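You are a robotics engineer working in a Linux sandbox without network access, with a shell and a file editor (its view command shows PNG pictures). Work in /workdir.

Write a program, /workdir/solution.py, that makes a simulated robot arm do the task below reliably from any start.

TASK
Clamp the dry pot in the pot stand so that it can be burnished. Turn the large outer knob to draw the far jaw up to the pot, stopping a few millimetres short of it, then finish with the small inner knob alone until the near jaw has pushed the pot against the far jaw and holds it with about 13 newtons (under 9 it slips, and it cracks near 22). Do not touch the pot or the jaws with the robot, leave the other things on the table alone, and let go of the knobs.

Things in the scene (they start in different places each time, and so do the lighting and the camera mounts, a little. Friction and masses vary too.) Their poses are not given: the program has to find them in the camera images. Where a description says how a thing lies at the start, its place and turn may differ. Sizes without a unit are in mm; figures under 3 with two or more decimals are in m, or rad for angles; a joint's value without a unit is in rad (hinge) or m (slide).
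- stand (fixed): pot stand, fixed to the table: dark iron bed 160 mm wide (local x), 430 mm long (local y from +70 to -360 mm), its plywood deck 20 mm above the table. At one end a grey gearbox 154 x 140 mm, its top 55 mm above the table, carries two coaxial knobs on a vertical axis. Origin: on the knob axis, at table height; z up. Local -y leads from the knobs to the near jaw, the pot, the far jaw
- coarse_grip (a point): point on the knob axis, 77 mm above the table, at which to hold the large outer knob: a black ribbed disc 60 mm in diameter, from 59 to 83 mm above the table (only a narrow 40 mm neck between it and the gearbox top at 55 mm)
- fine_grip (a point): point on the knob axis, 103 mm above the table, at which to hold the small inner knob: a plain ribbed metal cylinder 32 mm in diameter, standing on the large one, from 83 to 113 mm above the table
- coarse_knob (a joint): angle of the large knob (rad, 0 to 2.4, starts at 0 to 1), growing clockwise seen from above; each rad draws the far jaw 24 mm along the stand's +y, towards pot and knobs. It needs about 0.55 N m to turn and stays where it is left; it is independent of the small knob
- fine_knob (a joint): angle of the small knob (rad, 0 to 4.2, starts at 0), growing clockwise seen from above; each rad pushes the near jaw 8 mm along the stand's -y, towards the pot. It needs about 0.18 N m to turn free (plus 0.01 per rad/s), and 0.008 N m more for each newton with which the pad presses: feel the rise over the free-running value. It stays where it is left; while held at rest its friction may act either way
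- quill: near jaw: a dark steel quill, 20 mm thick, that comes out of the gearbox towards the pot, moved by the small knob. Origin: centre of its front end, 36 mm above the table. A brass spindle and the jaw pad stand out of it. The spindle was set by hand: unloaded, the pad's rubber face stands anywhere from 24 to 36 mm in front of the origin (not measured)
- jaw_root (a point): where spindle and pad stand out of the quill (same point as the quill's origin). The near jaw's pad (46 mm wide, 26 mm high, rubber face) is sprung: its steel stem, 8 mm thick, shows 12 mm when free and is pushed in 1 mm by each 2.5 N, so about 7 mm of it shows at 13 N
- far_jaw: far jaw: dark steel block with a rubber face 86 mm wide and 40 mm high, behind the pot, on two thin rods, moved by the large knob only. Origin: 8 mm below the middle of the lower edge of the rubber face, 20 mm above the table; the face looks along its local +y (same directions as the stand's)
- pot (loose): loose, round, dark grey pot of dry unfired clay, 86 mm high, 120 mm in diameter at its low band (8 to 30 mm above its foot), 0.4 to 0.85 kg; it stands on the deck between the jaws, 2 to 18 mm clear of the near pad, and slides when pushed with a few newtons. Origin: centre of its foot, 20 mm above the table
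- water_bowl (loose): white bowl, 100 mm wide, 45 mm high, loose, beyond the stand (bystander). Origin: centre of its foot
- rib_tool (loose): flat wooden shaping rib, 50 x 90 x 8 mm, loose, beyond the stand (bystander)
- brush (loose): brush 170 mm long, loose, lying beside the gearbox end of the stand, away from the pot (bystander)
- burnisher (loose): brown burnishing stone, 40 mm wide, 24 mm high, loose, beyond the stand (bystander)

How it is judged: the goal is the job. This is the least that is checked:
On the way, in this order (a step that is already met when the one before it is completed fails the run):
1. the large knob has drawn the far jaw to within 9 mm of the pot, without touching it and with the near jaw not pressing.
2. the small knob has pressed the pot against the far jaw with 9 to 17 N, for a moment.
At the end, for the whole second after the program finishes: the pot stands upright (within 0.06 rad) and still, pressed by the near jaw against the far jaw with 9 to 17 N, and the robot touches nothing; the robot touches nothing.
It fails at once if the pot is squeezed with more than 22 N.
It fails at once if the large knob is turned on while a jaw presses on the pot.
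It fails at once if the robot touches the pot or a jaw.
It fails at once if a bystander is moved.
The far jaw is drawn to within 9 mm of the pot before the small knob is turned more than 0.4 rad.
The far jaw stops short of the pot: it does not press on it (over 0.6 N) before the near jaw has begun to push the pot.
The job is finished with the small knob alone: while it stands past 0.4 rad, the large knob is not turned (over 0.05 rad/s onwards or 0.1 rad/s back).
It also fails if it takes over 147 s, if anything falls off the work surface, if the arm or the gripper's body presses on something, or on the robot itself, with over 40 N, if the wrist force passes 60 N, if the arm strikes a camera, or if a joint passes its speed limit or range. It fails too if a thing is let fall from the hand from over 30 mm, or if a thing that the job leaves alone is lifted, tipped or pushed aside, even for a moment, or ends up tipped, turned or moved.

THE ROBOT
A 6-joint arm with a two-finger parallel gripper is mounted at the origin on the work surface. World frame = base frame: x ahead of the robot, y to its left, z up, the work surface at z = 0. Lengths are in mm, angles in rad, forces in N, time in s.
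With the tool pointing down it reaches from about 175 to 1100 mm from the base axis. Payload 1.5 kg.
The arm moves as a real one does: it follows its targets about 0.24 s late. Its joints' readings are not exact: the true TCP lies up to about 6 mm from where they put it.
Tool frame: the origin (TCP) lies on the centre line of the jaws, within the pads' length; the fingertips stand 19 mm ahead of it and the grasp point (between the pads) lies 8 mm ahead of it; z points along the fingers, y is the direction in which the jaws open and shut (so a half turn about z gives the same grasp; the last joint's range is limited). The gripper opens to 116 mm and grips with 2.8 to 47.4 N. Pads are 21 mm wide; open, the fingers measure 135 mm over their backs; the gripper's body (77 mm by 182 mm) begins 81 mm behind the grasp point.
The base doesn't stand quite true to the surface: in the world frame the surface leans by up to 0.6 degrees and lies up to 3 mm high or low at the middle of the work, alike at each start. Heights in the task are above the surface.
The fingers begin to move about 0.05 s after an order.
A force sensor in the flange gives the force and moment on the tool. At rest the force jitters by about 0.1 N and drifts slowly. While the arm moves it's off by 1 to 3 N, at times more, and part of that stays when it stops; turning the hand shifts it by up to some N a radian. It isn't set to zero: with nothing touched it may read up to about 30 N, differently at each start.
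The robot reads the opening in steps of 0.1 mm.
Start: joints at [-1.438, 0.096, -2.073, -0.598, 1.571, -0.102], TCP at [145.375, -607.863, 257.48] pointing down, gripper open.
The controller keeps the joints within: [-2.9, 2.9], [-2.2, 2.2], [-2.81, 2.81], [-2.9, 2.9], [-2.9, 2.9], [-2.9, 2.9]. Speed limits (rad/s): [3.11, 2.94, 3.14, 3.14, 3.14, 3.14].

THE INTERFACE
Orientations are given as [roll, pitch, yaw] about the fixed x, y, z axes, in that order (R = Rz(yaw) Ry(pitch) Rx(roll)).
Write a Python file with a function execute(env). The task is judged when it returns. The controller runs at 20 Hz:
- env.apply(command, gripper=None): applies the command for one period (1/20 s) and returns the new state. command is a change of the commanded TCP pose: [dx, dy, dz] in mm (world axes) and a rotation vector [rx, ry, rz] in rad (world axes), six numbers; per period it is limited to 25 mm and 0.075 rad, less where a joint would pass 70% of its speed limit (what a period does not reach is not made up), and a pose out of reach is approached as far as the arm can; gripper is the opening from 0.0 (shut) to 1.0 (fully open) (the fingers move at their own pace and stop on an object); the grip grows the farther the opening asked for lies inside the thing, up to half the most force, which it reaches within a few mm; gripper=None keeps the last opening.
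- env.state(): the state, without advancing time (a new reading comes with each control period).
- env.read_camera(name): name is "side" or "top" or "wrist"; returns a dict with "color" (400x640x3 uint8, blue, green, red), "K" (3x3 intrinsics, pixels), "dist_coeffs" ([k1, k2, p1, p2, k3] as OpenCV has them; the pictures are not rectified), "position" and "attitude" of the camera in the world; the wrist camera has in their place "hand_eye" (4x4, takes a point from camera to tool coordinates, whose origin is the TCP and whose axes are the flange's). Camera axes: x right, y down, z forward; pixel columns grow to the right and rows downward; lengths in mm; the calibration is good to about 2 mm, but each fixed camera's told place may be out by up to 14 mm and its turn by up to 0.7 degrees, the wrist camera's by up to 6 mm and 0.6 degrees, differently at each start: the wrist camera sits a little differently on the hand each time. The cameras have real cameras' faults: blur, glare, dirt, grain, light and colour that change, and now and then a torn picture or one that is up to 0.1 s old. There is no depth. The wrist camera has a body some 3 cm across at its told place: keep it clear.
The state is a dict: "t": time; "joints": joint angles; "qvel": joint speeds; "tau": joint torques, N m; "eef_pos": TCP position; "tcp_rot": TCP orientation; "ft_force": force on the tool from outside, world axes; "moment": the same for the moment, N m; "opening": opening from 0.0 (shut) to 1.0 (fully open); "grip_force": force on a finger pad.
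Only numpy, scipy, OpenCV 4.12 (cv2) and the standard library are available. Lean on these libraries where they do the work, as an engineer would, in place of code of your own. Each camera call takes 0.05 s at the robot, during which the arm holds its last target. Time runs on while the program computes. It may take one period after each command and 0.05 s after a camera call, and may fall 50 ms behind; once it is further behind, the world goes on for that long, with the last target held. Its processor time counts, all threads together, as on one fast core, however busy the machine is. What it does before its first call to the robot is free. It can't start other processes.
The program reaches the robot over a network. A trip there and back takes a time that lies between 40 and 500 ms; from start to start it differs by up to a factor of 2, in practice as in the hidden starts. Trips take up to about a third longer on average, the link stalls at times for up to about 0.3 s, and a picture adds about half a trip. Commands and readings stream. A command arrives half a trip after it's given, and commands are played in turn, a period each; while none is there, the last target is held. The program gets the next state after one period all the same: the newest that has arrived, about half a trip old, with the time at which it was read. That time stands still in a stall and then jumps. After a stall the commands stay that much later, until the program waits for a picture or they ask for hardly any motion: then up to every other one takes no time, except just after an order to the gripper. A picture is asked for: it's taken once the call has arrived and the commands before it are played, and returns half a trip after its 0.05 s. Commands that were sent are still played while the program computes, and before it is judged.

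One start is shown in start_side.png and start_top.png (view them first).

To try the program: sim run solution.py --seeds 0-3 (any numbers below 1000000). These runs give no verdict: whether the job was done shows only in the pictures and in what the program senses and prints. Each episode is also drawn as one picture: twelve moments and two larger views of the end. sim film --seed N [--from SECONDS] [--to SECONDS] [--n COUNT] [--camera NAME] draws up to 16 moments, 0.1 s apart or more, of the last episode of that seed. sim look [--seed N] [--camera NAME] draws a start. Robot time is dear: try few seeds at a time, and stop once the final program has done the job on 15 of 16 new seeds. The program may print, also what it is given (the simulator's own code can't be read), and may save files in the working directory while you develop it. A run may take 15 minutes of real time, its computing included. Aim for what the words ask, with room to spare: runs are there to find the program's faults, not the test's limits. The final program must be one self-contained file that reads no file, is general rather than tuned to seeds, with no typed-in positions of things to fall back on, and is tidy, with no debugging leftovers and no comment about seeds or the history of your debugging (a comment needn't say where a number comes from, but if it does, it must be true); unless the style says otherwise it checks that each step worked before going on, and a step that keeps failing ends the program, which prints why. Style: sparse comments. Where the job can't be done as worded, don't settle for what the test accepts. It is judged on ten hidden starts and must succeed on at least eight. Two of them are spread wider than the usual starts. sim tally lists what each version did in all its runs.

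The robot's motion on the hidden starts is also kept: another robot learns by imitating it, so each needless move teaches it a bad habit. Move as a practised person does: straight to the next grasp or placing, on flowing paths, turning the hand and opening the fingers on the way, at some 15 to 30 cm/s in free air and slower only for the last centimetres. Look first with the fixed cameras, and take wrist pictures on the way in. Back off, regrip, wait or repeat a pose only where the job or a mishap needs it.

View /workdir/start_side.png

View /workdir/start_top.png

```bash
cd /workdir; ls -la; sim --help; sim run --help; sim look --help; sim film --help; nproc; python3 -V
```

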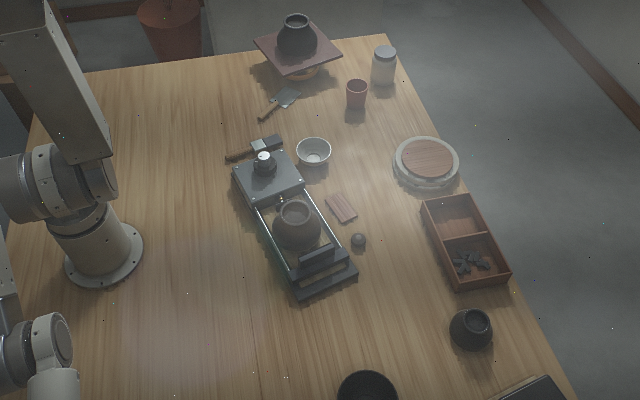

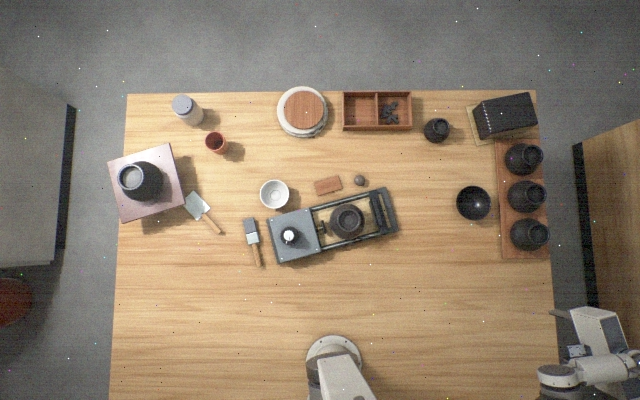

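```text
total 792
drwxr-xr-x  3 agent agent   4096 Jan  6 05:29 .
drwxr-xr-x 23 root  root    4096 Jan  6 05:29 ..
drwxr-xr-x  2 agent agent   4096 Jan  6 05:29 pics
-rw-r--r--  1 agent agent 347870 Jan  1  1970 start_side.png
-rw-r--r--  1 agent agent 448271 Jan  1  1970 start_top.png
usage: sim [-h] {run,look,film,tally} ...

positional arguments:
  {run,look,film,tally}

options:
  -h, --help            show this help message and exit
usage: sim run [-h] [--seeds SEEDS] [--film] program

positional arguments:
  program

options:
  -h, --help     show this help message and exit
  --seeds SEEDS
  --film
usage: sim look [-h] [--seed SEED] [--camera CAMERA]

options:
  -h, --help       show this help message and exit
  --seed SEED
  --camera CAMERA
usage: sim film [-h] [--seed SEED] [--from START] [--to STOP] [--n N]
                [--camera CAMERA]

options:
  -h, --help       show this help message and exit
  --seed SEED
  --from START
  --to STOP
  --n N
  --camera CAMERA
4
Python 3.13.15
```

```bash
cd /workdir; python3 -c "
import cv2
a=cv2.imread('start_top.png')[160:290,240:420];b=cv2.imread('start_side.png')[130:320,200:380]
a=cv2.resize(a,None,fx=6,fy=6,interpolation=cv2.INTER_CUBIC);b=cv2.resize(b,None,fx=5,fy=5,interpolation=cv2.INTER_CUBIC)
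cv2.imwrite('/tmp/a.png',a);cv2.imwrite('/tmp/b.png',b)"; for s in 1 2 3; do sim look --seed $s; done; sim look --seed 1 --camera wrist; ls pics; sim tally
```

View /tmp/a.png

View /tmp/b.png

```text
picture: /workdir/pics/look_1.png
picture: /workdir/pics/look_2.png
picture: /workdir/pics/look_3.png
picture: /workdir/pics/look_4.png
look_1.png
look_2.png
look_3.png
look_4.png
no runs yet
```

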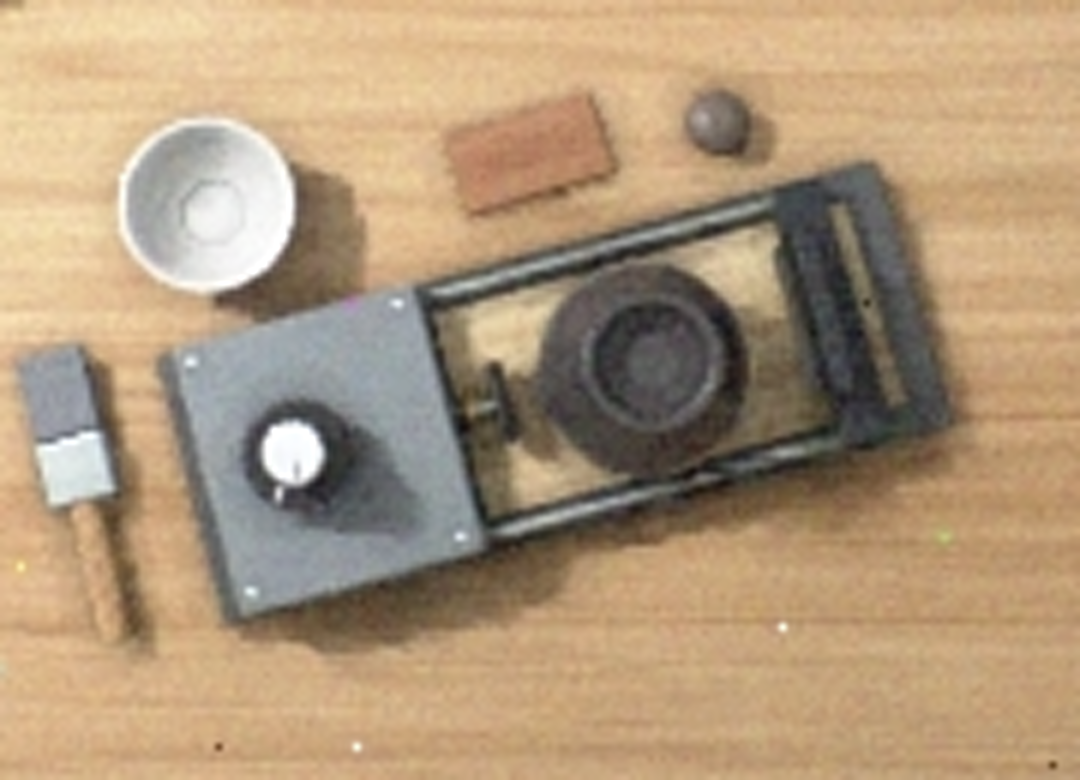

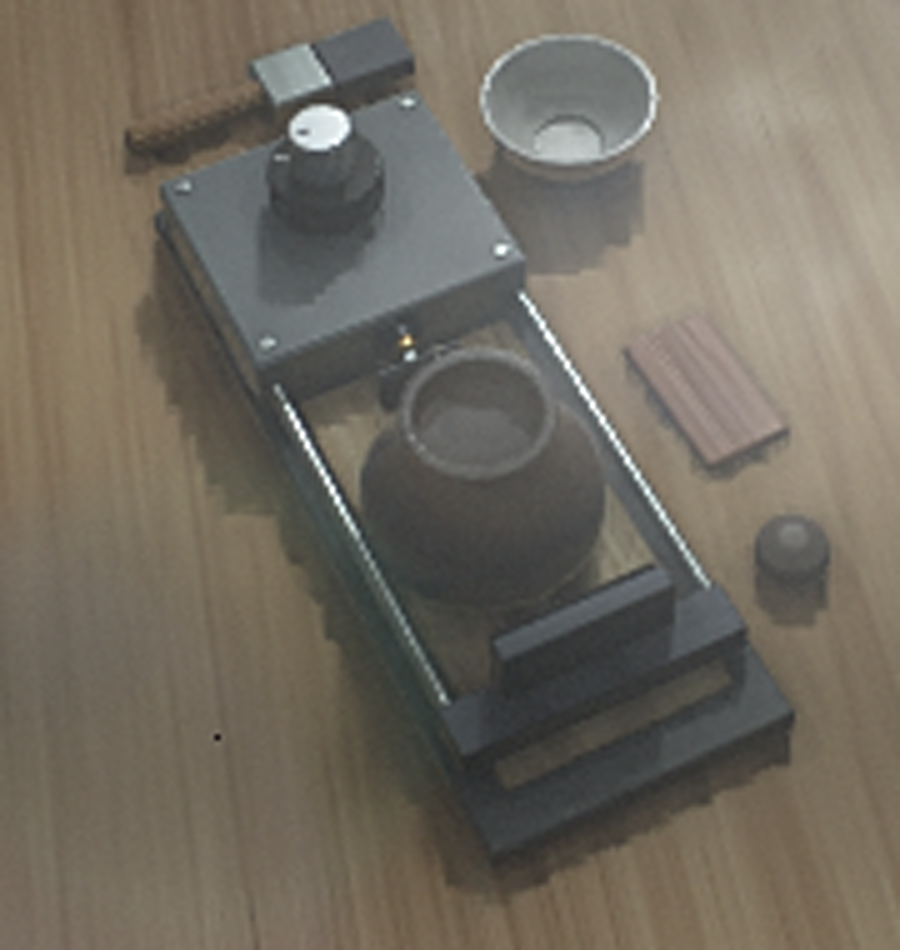

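View /workdir/pics/look_1.png

View /workdir/pics/look_2.png

View /workdir/pics/look_4.png

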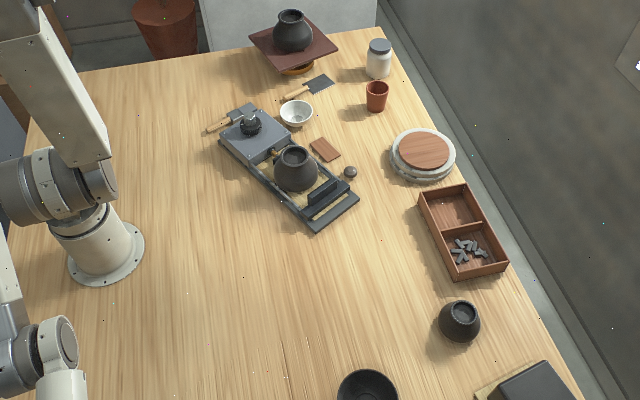

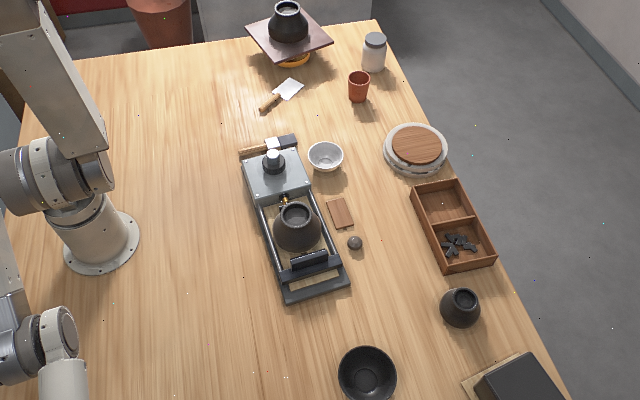

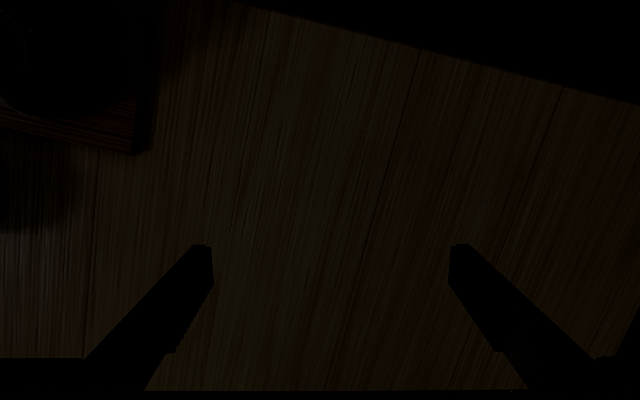

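```bash
cd /workdir; mkdir -p data; cat > probe0.py <<'E'
import numpy as np, pickle, time, os
def execute(env):
    np.set_printoptions(precision=3,suppress=True)
    s=env.state(); out={'s':s}
    for n in ['top','side','wrist','top','side','wrist']:
        c=env.read_camera(n); out.setdefault(n,[]).append(c)
        print(n,env.state()['t'],c['color'].mean())
    print(s)
    for n in ['top','side','wrist']:
        print(n,{k:v for k,v in out[n][0].items() if k!='color'})
    pickle.dump(out,open('data/p0_%d.pkl'%int(out['top'][0]['color'].sum()),'wb'))
    print(int(out['top'][0]['color'].sum()))
E
time sim run probe0.py --seeds 0-1; ls data pics
```

```text
seed 0: ran (5.99 s)
  peaks (forces smoothed over 0.04 s; joint_speed as a share of its limit): {'wrist_N': 0.03, 'joint_speed': 0.0}
  printed:
    top 0.55 123.99319010416667
    side 1.3 134.65475
    wrist 2.0917 122.70589322916666
    top 2.9 120.09690755208334
    side 3.7 134.65681901041665
    wrist 4.4667 122.68501822916667
    {'t': 0.0, 'joints': array([-1.439,  0.096, -2.074, -0.597,  1.571, -0.103]), 'qvel': array([ 0.002, -0.001, -0.003, -0.001, -0.003,  0.   ]), 'tau': array([  0.207, -20.755,  16.258,  -2.362,   0.001,   0.003]), 'eef_pos': array([ 145.309, -607.42 ,  256.688]), 'tcp_rot': array([-3.141,  0.002, -1.336]), 'ft_force': array([ 3.228,  5.924, -9.905]), 'moment': array([ 0.204, -0.017,  0.057]), 'grip_force': 0.0, 'opening': 1.0002758145147388}
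    top {'K': array([[360.275,   0.   , 318.417],
           [  0.   , 359.833, 201.283],
           [  0.   ,   0.   ,   1.   ]]), 'dist_coeffs': array([-0.054,  0.062,  0.   ,  0.001, -0.02 ]), 'position': array([ 385.77 ,   30.989, 1220.14 ]), 'attitude': array([-2.997, -0.006, -1.584])}
    side {'K': array([[489.59,   0.  , 316.41],
           [  0.  , 489.59, 177.19],
           [  0.  ,   0.  ,   1.  ]]), 'dist_coeffs': array([0., 0., 0., 0., 0.]), 'position': array([ 392.278, -735.847, 1031.426]), 'attitude': array([-2.455,  0.008, -0.205])}
    wrist {'K': array([[393.75,   0.  , 322.88],
           [  0.  , 393.2 , 201.4 ],
           [  0.  ,   0.  ,   1.  ]]), 'dist_coeffs': array([-0.055,  0.061, -0.   ,  0.001, -0.021]), 'hand_eye': array([[   0.   ,   -0.967,   -0.255,   76.456],
           [   1.   ,    0.001,   -0.001,   -7.036],
           [   0.001,   -0.254,    0.967, -159.568],
           [   0.   ,    0.   ,    0.   ,    1.   ]])}
    95226770
seed 1: ran (4.87 s)
  peaks (forces smoothed over 0.04 s; joint_speed as a share of its limit): {'wrist_N': 0.03, 'joint_speed': 0.0}
  printed:
    top 0.3833 143.49565104166666
    side 1.0333 129.05900130208335
    wrist 1.625 8.455134114583334
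    top 2.2083 143.48536458333334
    side 2.775 128.76188932291666
    wrist 3.3917 8.453404947916667
    {'t': 0.0, 'joints': array([-1.439,  0.096, -2.074, -0.597,  1.571, -0.102]), 'qvel': array([-0.001,  0.001, -0.003, -0.   ,  0.004,  0.003]), 'tau': array([  0.209, -20.766,  16.263,  -2.361,   0.011,   0.008]), 'eef_pos': array([ 145.313, -607.416,  256.68 ]), 'tcp_rot': array([-3.141,  0.002, -1.336]), 'ft_force': array([ 0.805, -5.847, -2.56 ]), 'moment': array([ 0.02 , -0.001,  0.022]), 'grip_force': 0.0, 'opening': 1.0002758145147388}
    top {'K': array([[360.275,   0.   , 318.417],
           [  0.   , 359.833, 201.283],
           [  0.   ,   0.   ,   1.   ]]), 'dist_coeffs': array([-0.054,  0.062,  0.   ,  0.001, -0.02 ]), 'position': array([ 358.487,   44.652, 1234.999]), 'attitude': array([-2.987,  0.004, -1.591])}
    side {'K': array([[489.59,   0.  , 316.41],
           [  0.  , 489.59, 177.19],
           [  0.  ,   0.  ,   1.  ]]), 'dist_coeffs': array([0., 0., 0., 0., 0.]), 'position': array([ 392.189, -722.277, 1046.743]), 'attitude': array([-2.469,  0.027, -0.236])}
    wrist {'K': array([[393.75,   0.  , 322.88],
           [  0.  , 393.2 , 201.4 ],
           [  0.  ,   0.  ,   1.  ]]), 'dist_coeffs': array([-0.055,  0.061, -0.   ,  0.001, -0.021]), 'hand_eye': array([[   0.   ,   -0.967,   -0.255,   76.457],
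           [   1.   ,    0.001,   -0.001,   -7.04 ],
           [   0.001,   -0.254,    0.967, -159.565],
           [   0.   ,    0.   ,    0.   ,    1.   ]])}
    110204660
2 run
data:
p0_110204660.pkl
p0_95226770.pkl

pics:
look_1.png
look_2.png
look_3.png
look_4.png

real	0m4.642s
user	0m0.018s
sys	0m0.007s
```

```bash
cd /workdir; python3 -c "
import cv2,pickle,numpy as np
a=pickle.load(open('data/p0_110204660.pkl','rb'));b=pickle.load(open('data/p0_95226770.pkl','rb'))
w=a['wrist'][0]['color'];print(np.percentile(w,[1,25,50,75,99]), (w.astype(float)-a['wrist'][1]['color']).std())
cv2.imwrite('/tmp/a.png',np.vstack([np.hstack([np.clip(w*10.,0,255).astype('u1'),b['wrist'][0]['color']]),np.hstack([a['top'][0]['color'],b['top'][0]['color']])]))"
```

View /tmp/a.png

```text
[ 0.  0.  7. 16. 24.] 1.2601864650317847
```

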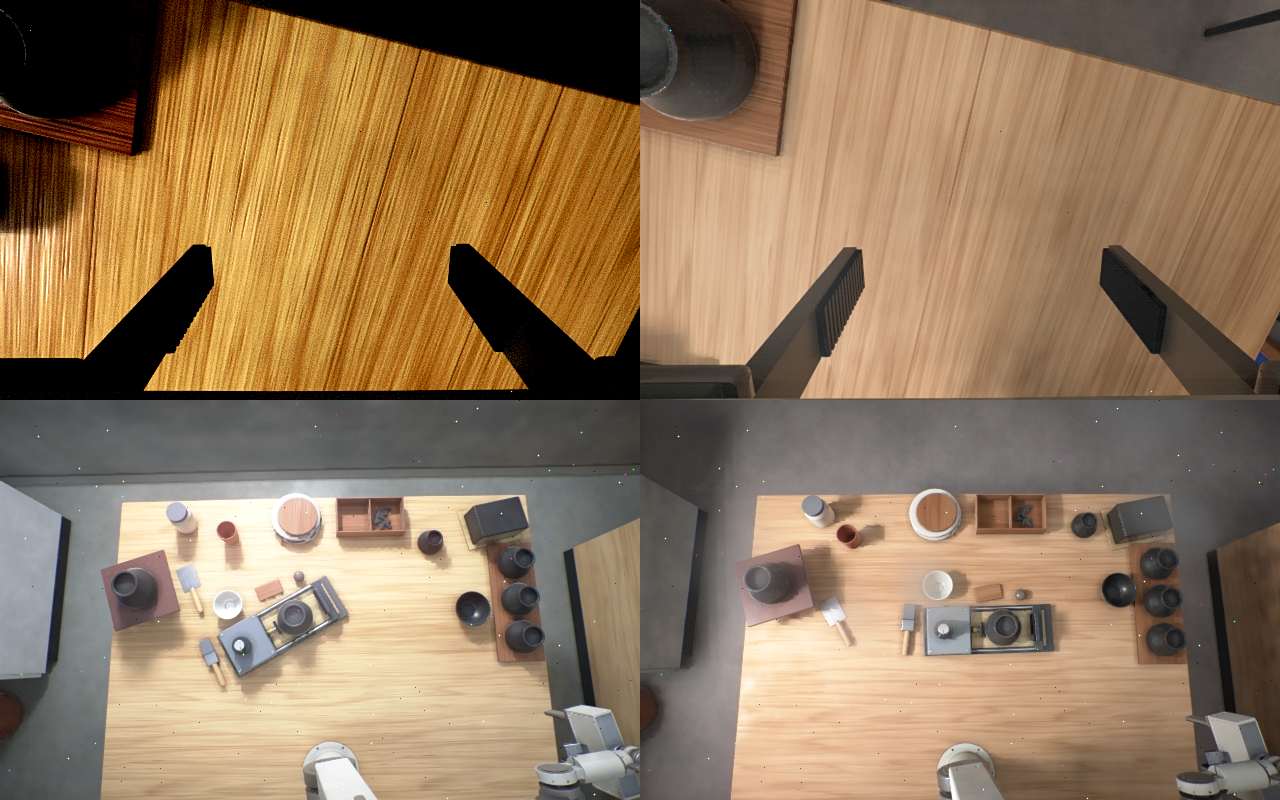

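```bash
cd /workdir; mkdir -p looks; for s in $(seq 0 23); do for c in top wrist side; do f=$(sim look --seed $s --camera $c | awk '{print $2}'); mv $f looks/${c}_$s.png; done; done
python3 -c "
import cv2,numpy as np
for c,crop,sz in [('top',(slice(120,320),slice(170,470)),(300,200)),('wrist',(slice(0,400),slice(0,640)),(300,188)),('side',(slice(70,370),slice(150,450)),(300,300))]:
  ims=[cv2.resize(cv2.imread(f'looks/{c}_{s}.png')[crop],sz,interpolation=cv2.INTER_AREA) for s in range(24)]
  print(c,[int(i.mean()) for i in ims])
  cv2.imwrite(f'/tmp/{c}.png',np.vstack([np.hstack(ims[i:i+6]) for i in range(0,24,6)]))"
```

View /tmp/top.png

View /tmp/wrist.png

View /tmp/side.png

```text
top [163, 213, 146, 153, 143, 193, 165, 158, 160, 216, 171, 233, 157, 139, 173, 157, 165, 173, 217, 166, 164, 171, 164, 147]
wrist [122, 8, 87, 44, 91, 7, 106, 55, 83, 87, 98, 101, 10, 88, 82, 104, 89, 24, 18, 13, 7, 7, 6, 144]
side [160, 158, 157, 122, 112, 205, 159, 190, 172, 151, 120, 171, 126, 113, 201, 133, 166, 156, 204, 153, 118, 155, 151, 169]
```

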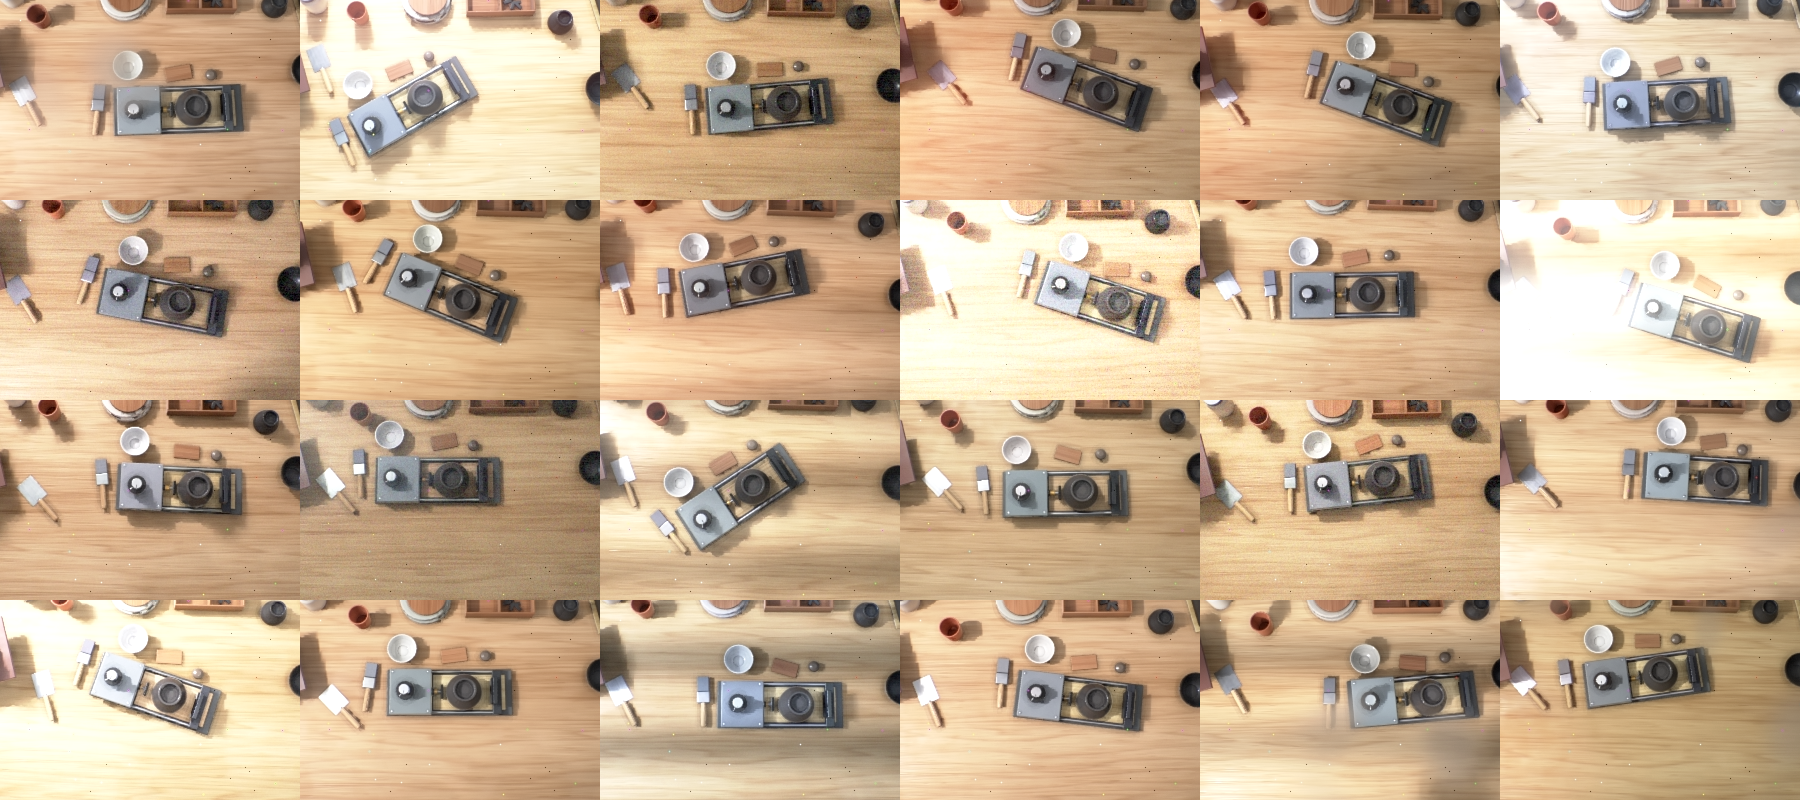

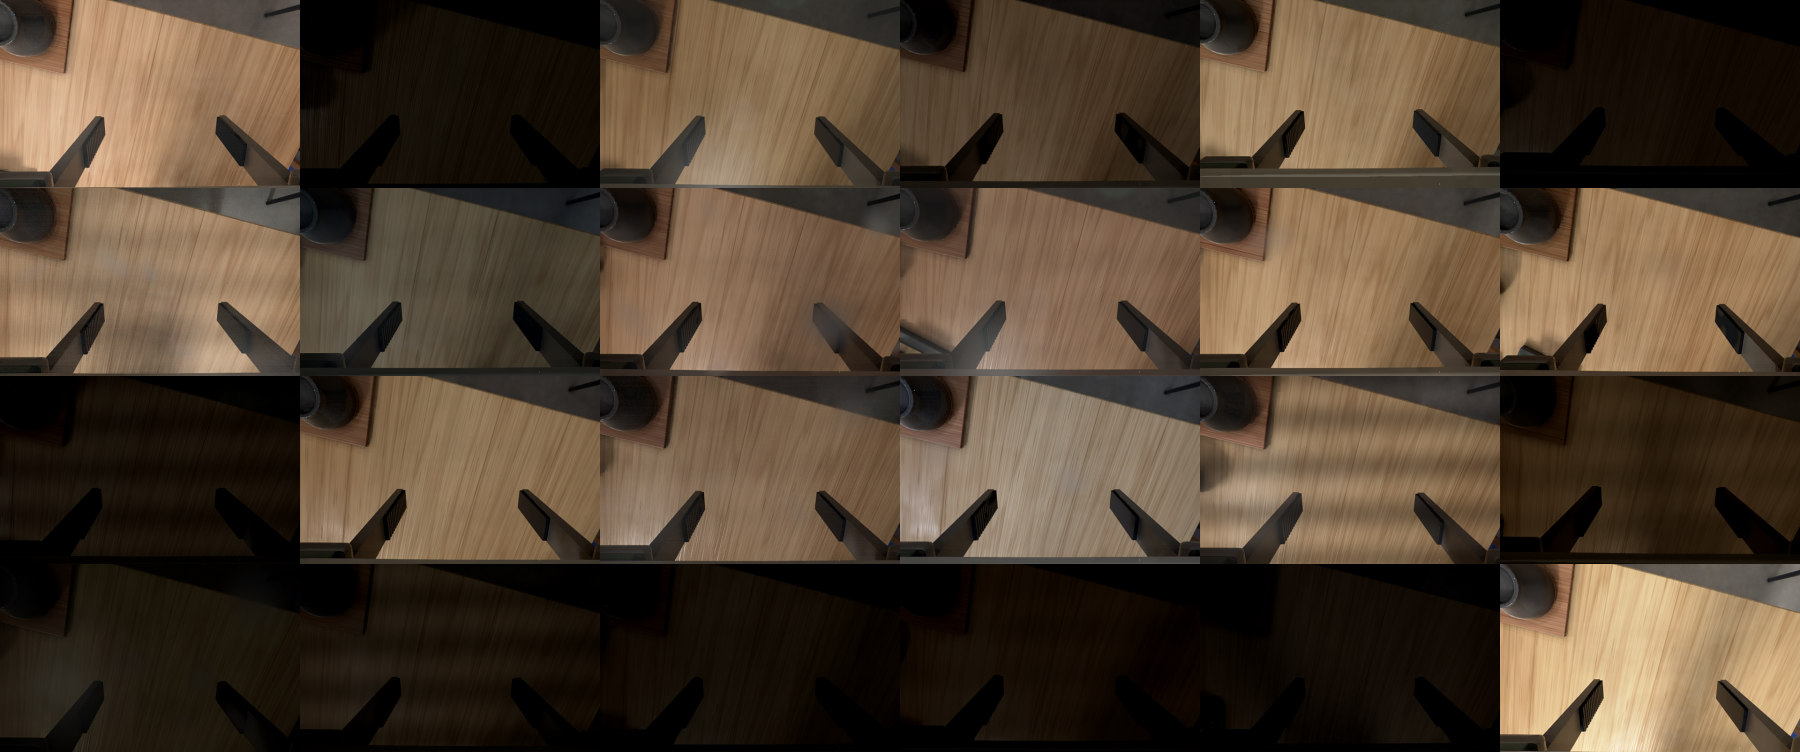

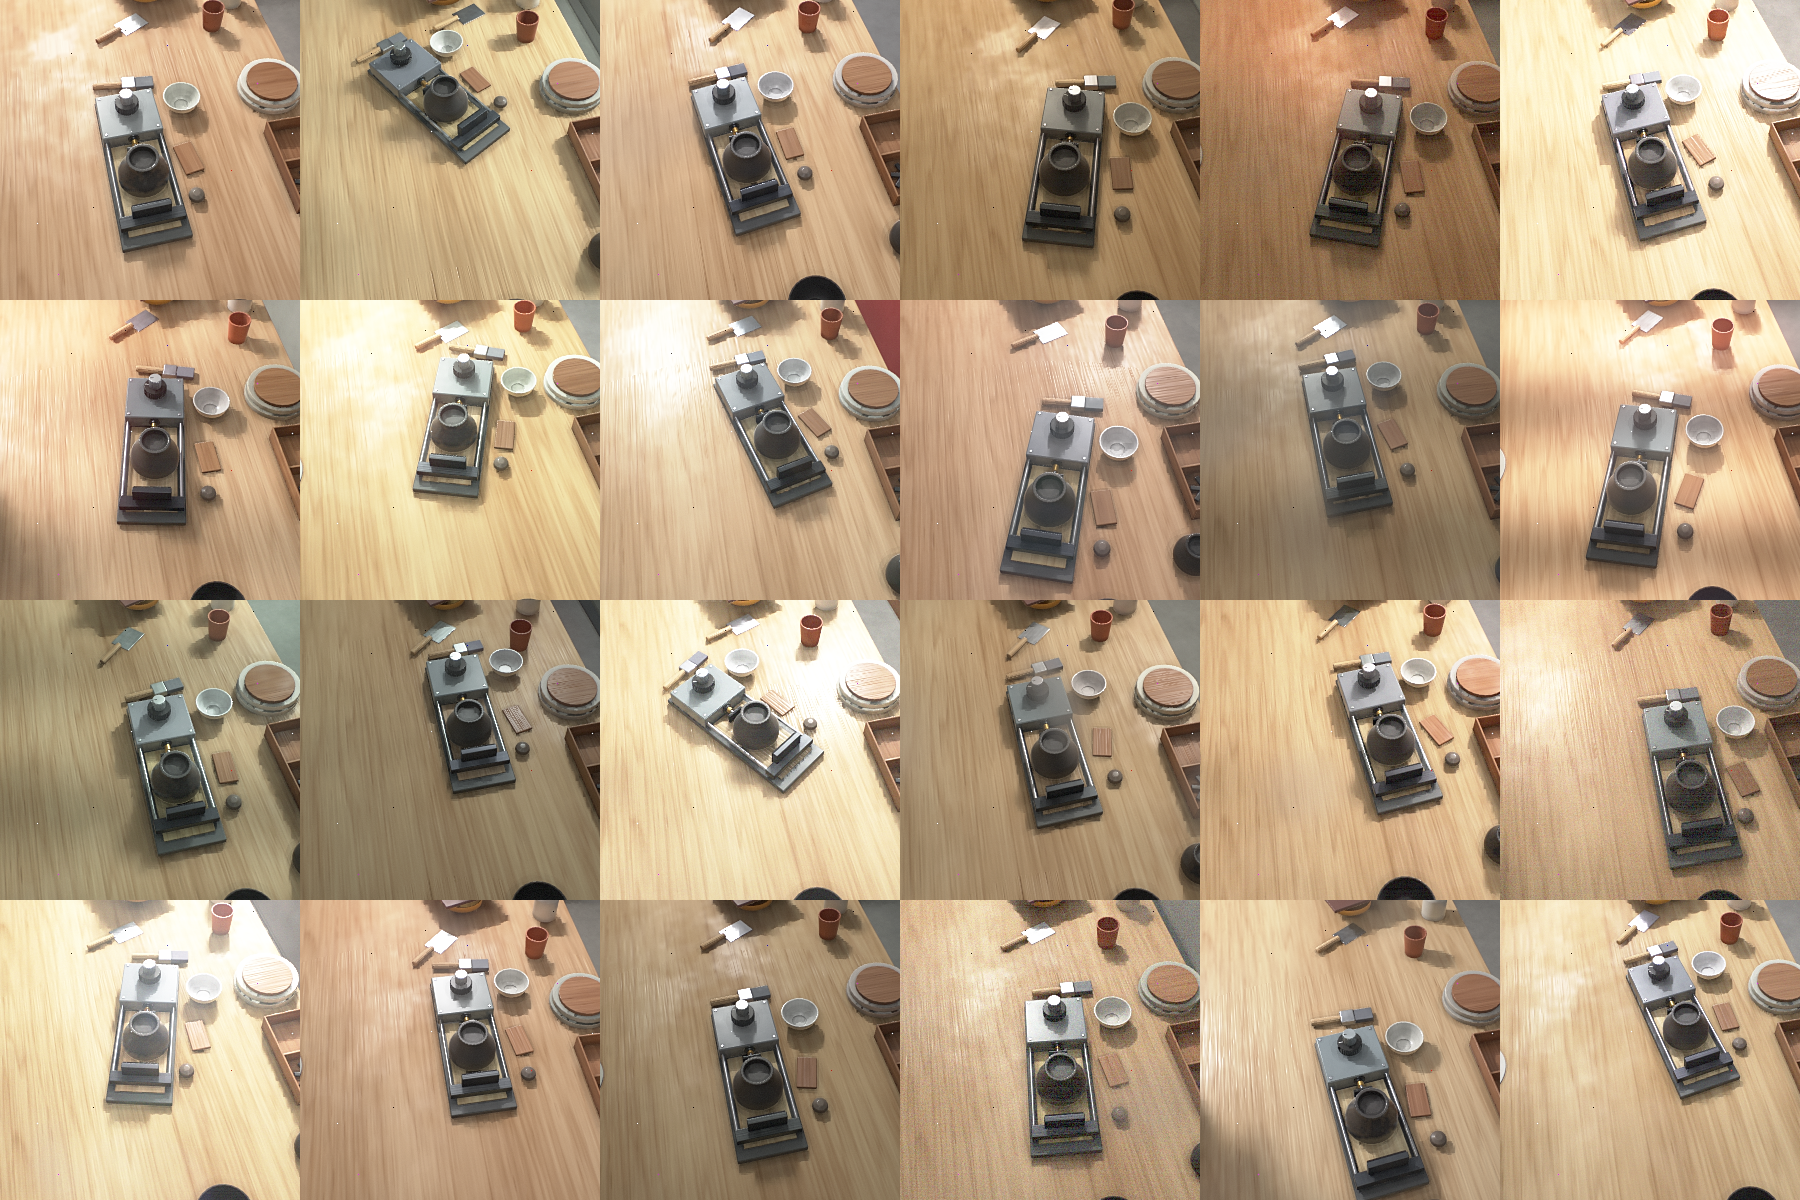

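```bash
cd /workdir; cat > lib0.py <<'E'
import numpy as np, cv2
from scipy.spatial.transform import Rotation as Rot
def pose(p,rpy):
    T=np.eye(4);T[:3,:3]=Rot.from_euler('xyz',rpy).as_matrix();T[:3,3]=p;return T
def project(c,T,P):
    Q=(P-T[:3,3])@T[:3,:3]
    x,y=Q[...,0]/Q[...,2],Q[...,1]/Q[...,2]
    k1,k2,p1,p2,k3=c['dist_coeffs'];r=np.minimum(x*x+y*y,1.5);f=1+r*(k1+r*(k2+r*k3));K=c['K']
    return np.stack([K[0,0]*(x*f+2*p1*x*y+p2*(r+2*x*x))+K[0,2],K[1,1]*(y*f+p1*(r+2*y*y)+2*p2*x*y)+K[1,2]],-1)
def find_stand(c):
    T=pose(c['position'],c['attitude']);st=6.
    xs=np.arange(0,1000,st);ys=np.arange(-650,650,st)
    X,Y=np.meshgrid(xs,ys);uv=project(c,T,np.stack([X,Y,X*0+40],-1)).astype('f4')
    g=np.log(cv2.GaussianBlur(c['color'][...,2].astype('f4'),(0,0),1)+15)
    o=cv2.remap(g,uv[...,0],uv[...,1],cv2.INTER_LINEAR,borderMode=cv2.BORDER_REPLICATE)
    o=o-cv2.GaussianBlur(o,(0,0),12)
    a=np.arange(-43,44)*st;U,V=np.meshgrid(a,a);best=[]
    for yaw in np.arange(-np.pi,np.pi,np.pi/45):
        x=np.cos(yaw)*U+np.sin(yaw)*V;y=-np.sin(yaw)*U+np.cos(yaw)*V-145
        t=np.zeros_like(x);r=np.hypot(x,y)
        m=(abs(x)<104)&(y<90)&(y>-384)
        t[(abs(x)<80)&(y<70)&(y>-360)]=-1
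        t[(abs(x)<55)&(y<-80)&(y>-280)]=-.5
        t[(abs(x)<77)&(y<60)&(y>-80)]=-.55
        t[np.hypot(x,y+185)<58]=-1
        t[r<30]=-1;t[r<16]=0
        t=(t-t[m].mean())*m
        R=cv2.matchTemplate(o,t.astype('f4'),cv2.TM_CCORR)
        e=cv2.matchTemplate(o*o,m.astype('f4'),cv2.TM_CCORR)-cv2.matchTemplate(o,m.astype('f4'),cv2.TM_CCORR)**2/m.sum()
        R/=np.sqrt(np.maximum(e,1)*(t*t).sum())
        _,v,_,l=cv2.minMaxLoc(R)
        best.append((v,xs[l[0]+43]-145*np.sin(yaw),ys[l[1]+43]+145*np.cos(yaw),yaw))
    best=np.array(best);b=best[best[:,0].argmax()]
    return b,best[abs((best[:,3]-b[3]+np.pi)%(2*np.pi)-np.pi)>.6,0].max()
E
python3 -c "
from lib0 import *
import pickle,time
c=pickle.load(open('data/p0_95226770.pkl','rb'))['top'][0]
np.set_printoptions(precision=2,suppress=True)
for s in range(24):
  c['color']=cv2.imread(f'looks/top_{s}.png');t=time.process_time();print(s,find_stand(c),round(time.process_time()-t,2))"
```

```text
0 (array([  0.69, 462.  ,  65.  ,   0.  ]), np.float64(0.5069834589958191)) 0.2
1 (array([  0.54, 405.93, 264.03,   0.49]), np.float64(0.45594289898872375)) 0.1
2 (array([  0.64, 463.89,  94.65,   0.07]), np.float64(0.4471642076969147)) 0.1
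3 (array([  0.71, 592.98,  22.46,  -0.42]), np.float64(0.5915558934211731)) 0.1
4 (array([  0.68, 535.59,  32.26,  -0.35]), np.float64(0.5641040802001953)) 0.1
5 (array([  0.56, 486.  , 107.  ,   0.  ]), np.float64(0.4144381582736969)) 0.1
6 (array([  0.63, 522.15, 109.83,  -0.21]), np.float64(0.48330581188201904)) 0.1
7 (array([  0.65, 568.98, 142.46,  -0.42]), np.float64(0.5617790818214417)) 0.1
8 (array([  0.68, 537.82, 177.59,   0.14]), np.float64(0.5451403260231018)) 0.1
9 (array([  0.62, 541.59, -15.74,  -0.35]), np.float64(0.5129680633544922)) 0.1
10 (array([  0.72, 516.  , 149.  ,   0.  ]), np.float64(0.5804587602615356)) 0.1
11 (array([  0.65, 459.97,  11.38,  -0.28]), np.float64(0.5569304823875427)) 0.1
12 (array([  0.53, 522.  ,  59.  ,   0.  ]), np.float64(0.41919493675231934)) 0.1
13 (array([  0.66, 558.  , 197.  ,   0.  ]), np.float64(0.5602213144302368)) 0.1
14 (array([  0.57, 418.77, 157.31,   0.63]), np.float64(0.5166059732437134)) 0.1
15 (array([  0.61, 510.  , 107.  ,   0.  ]), np.float64(0.445605993270874)) 0.1
16 (array([  0.57, 525.82,  93.59,   0.14]), np.float64(0.37055885791778564)) 0.1
17 (array([  0.67, 574.11, -25.35,  -0.07]), np.float64(0.4633021056652069)) 0.1
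18 (array([  0.56, 565.59, 134.26,  -0.35]), np.float64(0.5334860682487488)) 0.1
19 (array([  0.68, 522.  , 161.  ,   0.  ]), np.float64(0.5868868231773376)) 0.1
20 (array([  0.58, 480.  ,  59.  ,   0.  ]), np.float64(0.39127442240715027)) 0.1
21 (array([  0.71, 512.18,  63.59,  -0.14]), np.float64(0.44603431224823)) 0.1
22 (array([  0.52, 493.89, -49.35,   0.07]), np.float64(0.4341830611228943)) 0.1
23 (array([  0.67, 549.82, 165.59,   0.14]), np.float64(0.5653155446052551)) 0.1
```

```bash
cd /workdir; cat > mot0.py <<'E'
class Arm:
    def __init__(s,env):
        s.env=env;st=env.state();s.p=np.array(st['eef_pos']);s.R=Rot.from_euler('xyz',st['tcp_rot']);s.yaw=st['tcp_rot'][2];s.log=[];s.g=1.0;s.tag=''
    def step(s,p,yaw,g=None):
        R=Rot.from_euler('xyz',[np.pi,0,yaw])
        st=s.env.apply(np.r_[p-s.p,(R*s.R.inv()).as_rotvec()],g);s.p=np.array(p,float);s.R=R;s.yaw=yaw
        s.log.append(dict(st,cp=s.p,cy=yaw,tag=s.tag));return st
    def move(s,p,yaw,v=200,w=1.0,g=None):
        p0,y0=s.p.copy(),s.yaw;p=np.array(p,float)
        n=int(max(np.linalg.norm(p-p0)/v,abs(yaw-y0)/w,.3)*20*1.3)+1
        for i in range(1,n+1):
            u=i/n;u=u*u*(3-2*u);s.step(p0+(p-p0)*u,y0+(yaw-y0)*u,g if i==1 else None)
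    def wait(s,n,g=None):
        for i in range(n): st=s.step(s.p,s.yaw,g if i==0 else None)
        return st
E
cat lib0.py mot0.py > probe1.py; cat >> probe1.py <<'E'
import pickle
def execute(env):
    out={'top':[env.read_camera('top')],'side':[env.read_camera('side')],'wrist':[]}
    b,_=find_stand(out['top'][0]);print(b);out['b']=b
    _,x,y,a=b;arm=Arm(env)
    L=lambda u,v,z:[x+np.cos(a)*u-np.sin(a)*v,y+np.sin(a)*u+np.cos(a)*v,z]
    for p,yaw in [(L(0,-290,190),a-1.2),(L(0,-260,170),a),(L(0,-140,250),a),(L(0,-120,150),a),(L(0,0,150),a),(L(0,0,150),a+1.57),(L(0,-190,190),a+1.57)]:
        arm.move(p,yaw);arm.wait(10);c=env.read_camera('wrist');c['s']=env.state();out['wrist'].append(c)
        print(c['color'].mean(),c['s']['eef_pos']-arm.p,c['s']['joints'])
        if len(out['wrist'])==6: out['top'].append(env.read_camera('top'));out['side'].append(env.read_camera('side'))
    out['log']=arm.log
    n='data/p1_%d_%d.pkl'%(x,y);print(n);pickle.dump(out,open(n,'wb'))
E
sim run probe1.py --seeds 0-1
```

```text
seed 0: ran (24.04 s, 0.07 s of it while the program computed)
  peaks (forces smoothed over 0.04 s; joint_speed as a share of its limit): {'wrist_N': 1.26, 'joint_speed': 0.35}
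  printed:
    [6.91083193e-01 4.62000000e+02 6.50000000e+01 4.44089210e-15]
    160.04264322916666 [ 0.00229231 -0.53281728  0.80396014] [-0.57833226 -0.02129435 -2.37089487 -0.77999706  1.56975199  0.62187869]
    169.22466666666668 [ 0.22631442 -0.61564614  0.98875118] [-0.52824255 -0.00335179 -2.41168019 -0.83936693  1.57123473 -0.52807731]
    161.0971875 [-0.05294484 -0.61296431  0.47908376] [-0.29952807 -0.24949538 -2.40512332 -0.58581987  1.57142624 -0.29899767]
    159.31662109375 [ 0.32840511 -0.5643236   1.27128031] [-0.25742948 -0.03209006 -2.50173992 -0.9011911   1.57103661 -0.25734021]
    151.40656770833334 [-0.12309068 -0.78588547  0.63329379] [ 7.64986910e-04 -2.87888790e-02 -2.50001935e+00 -9.01586744e-01
      1.57052989e+00  1.41350315e-03]
    141.80411979166666 [ 0.78653877 -0.08586362  1.35521549] [ 1.46394661e-03 -2.87175857e-02 -2.49842723e+00 -9.01567966e-01
      1.57222028e+00 -1.56928478e+00]
    160.88492838541666 [ 0.06456962 -0.22812381  0.81833568] [-0.39930233 -0.10176642 -2.44393508 -0.77097601  1.57233789 -1.96971973]
    data/p1_461_65.pkl
seed 1: ran (23.92 s, 0.07 s of it while the program computed)
  peaks (forces smoothed over 0.04 s; joint_speed as a share of its limit): {'wrist_N': 1.27, 'joint_speed': 0.36}
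  printed:
    [  0.55150533 393.9266234  294.02740096   0.48869219]
    18.17828515625 [ 0.04738941 -0.53972837  0.82006235] [-0.04960927  0.01570796 -2.33397452 -0.78005548  1.56969402  0.66184527]
    20.413561197916668 [ 0.32872586 -0.52562732  1.02774326] [-1.30653433e-04  3.49996688e-02 -2.37238646e+00 -8.38509666e-01
      1.57116902e+00 -4.88603385e-01]
    19.897845052083333 [ 0.06047864 -0.68039119  0.48326852] [ 0.22262661 -0.19292328 -2.36287832 -0.60018354  1.57135586 -0.26553353]
    18.362462239583333 [ 0.40116272 -0.34165947  1.42164394] [ 0.26314278  0.01609928 -2.45377149 -0.90162535  1.57135665 -0.22545984]
    14.875059895833333 [ 0.18952625 -0.90015727  0.69471064] [ 0.50911694  0.02424008 -2.44718735 -0.90216753  1.57051176  0.02123027]
    16.209859375 [0.31661221 0.09096815 1.182719  ] [ 0.50999422  0.02431338 -2.44554414 -0.90063746  1.57220166 -1.5493664 ]
    18.3169296875 [-0.13198243 -0.16652318  0.67973393] [ 0.12627876 -0.05403969 -2.40145861 -0.7759837   1.57235625 -1.93301446]
    data/p1_393_294.pkl
seed 0 drawn, picture: /workdir/pics/film_4_0.png
seed 1 drawn, picture: /workdir/pics/film_4_1.png
2 run
```

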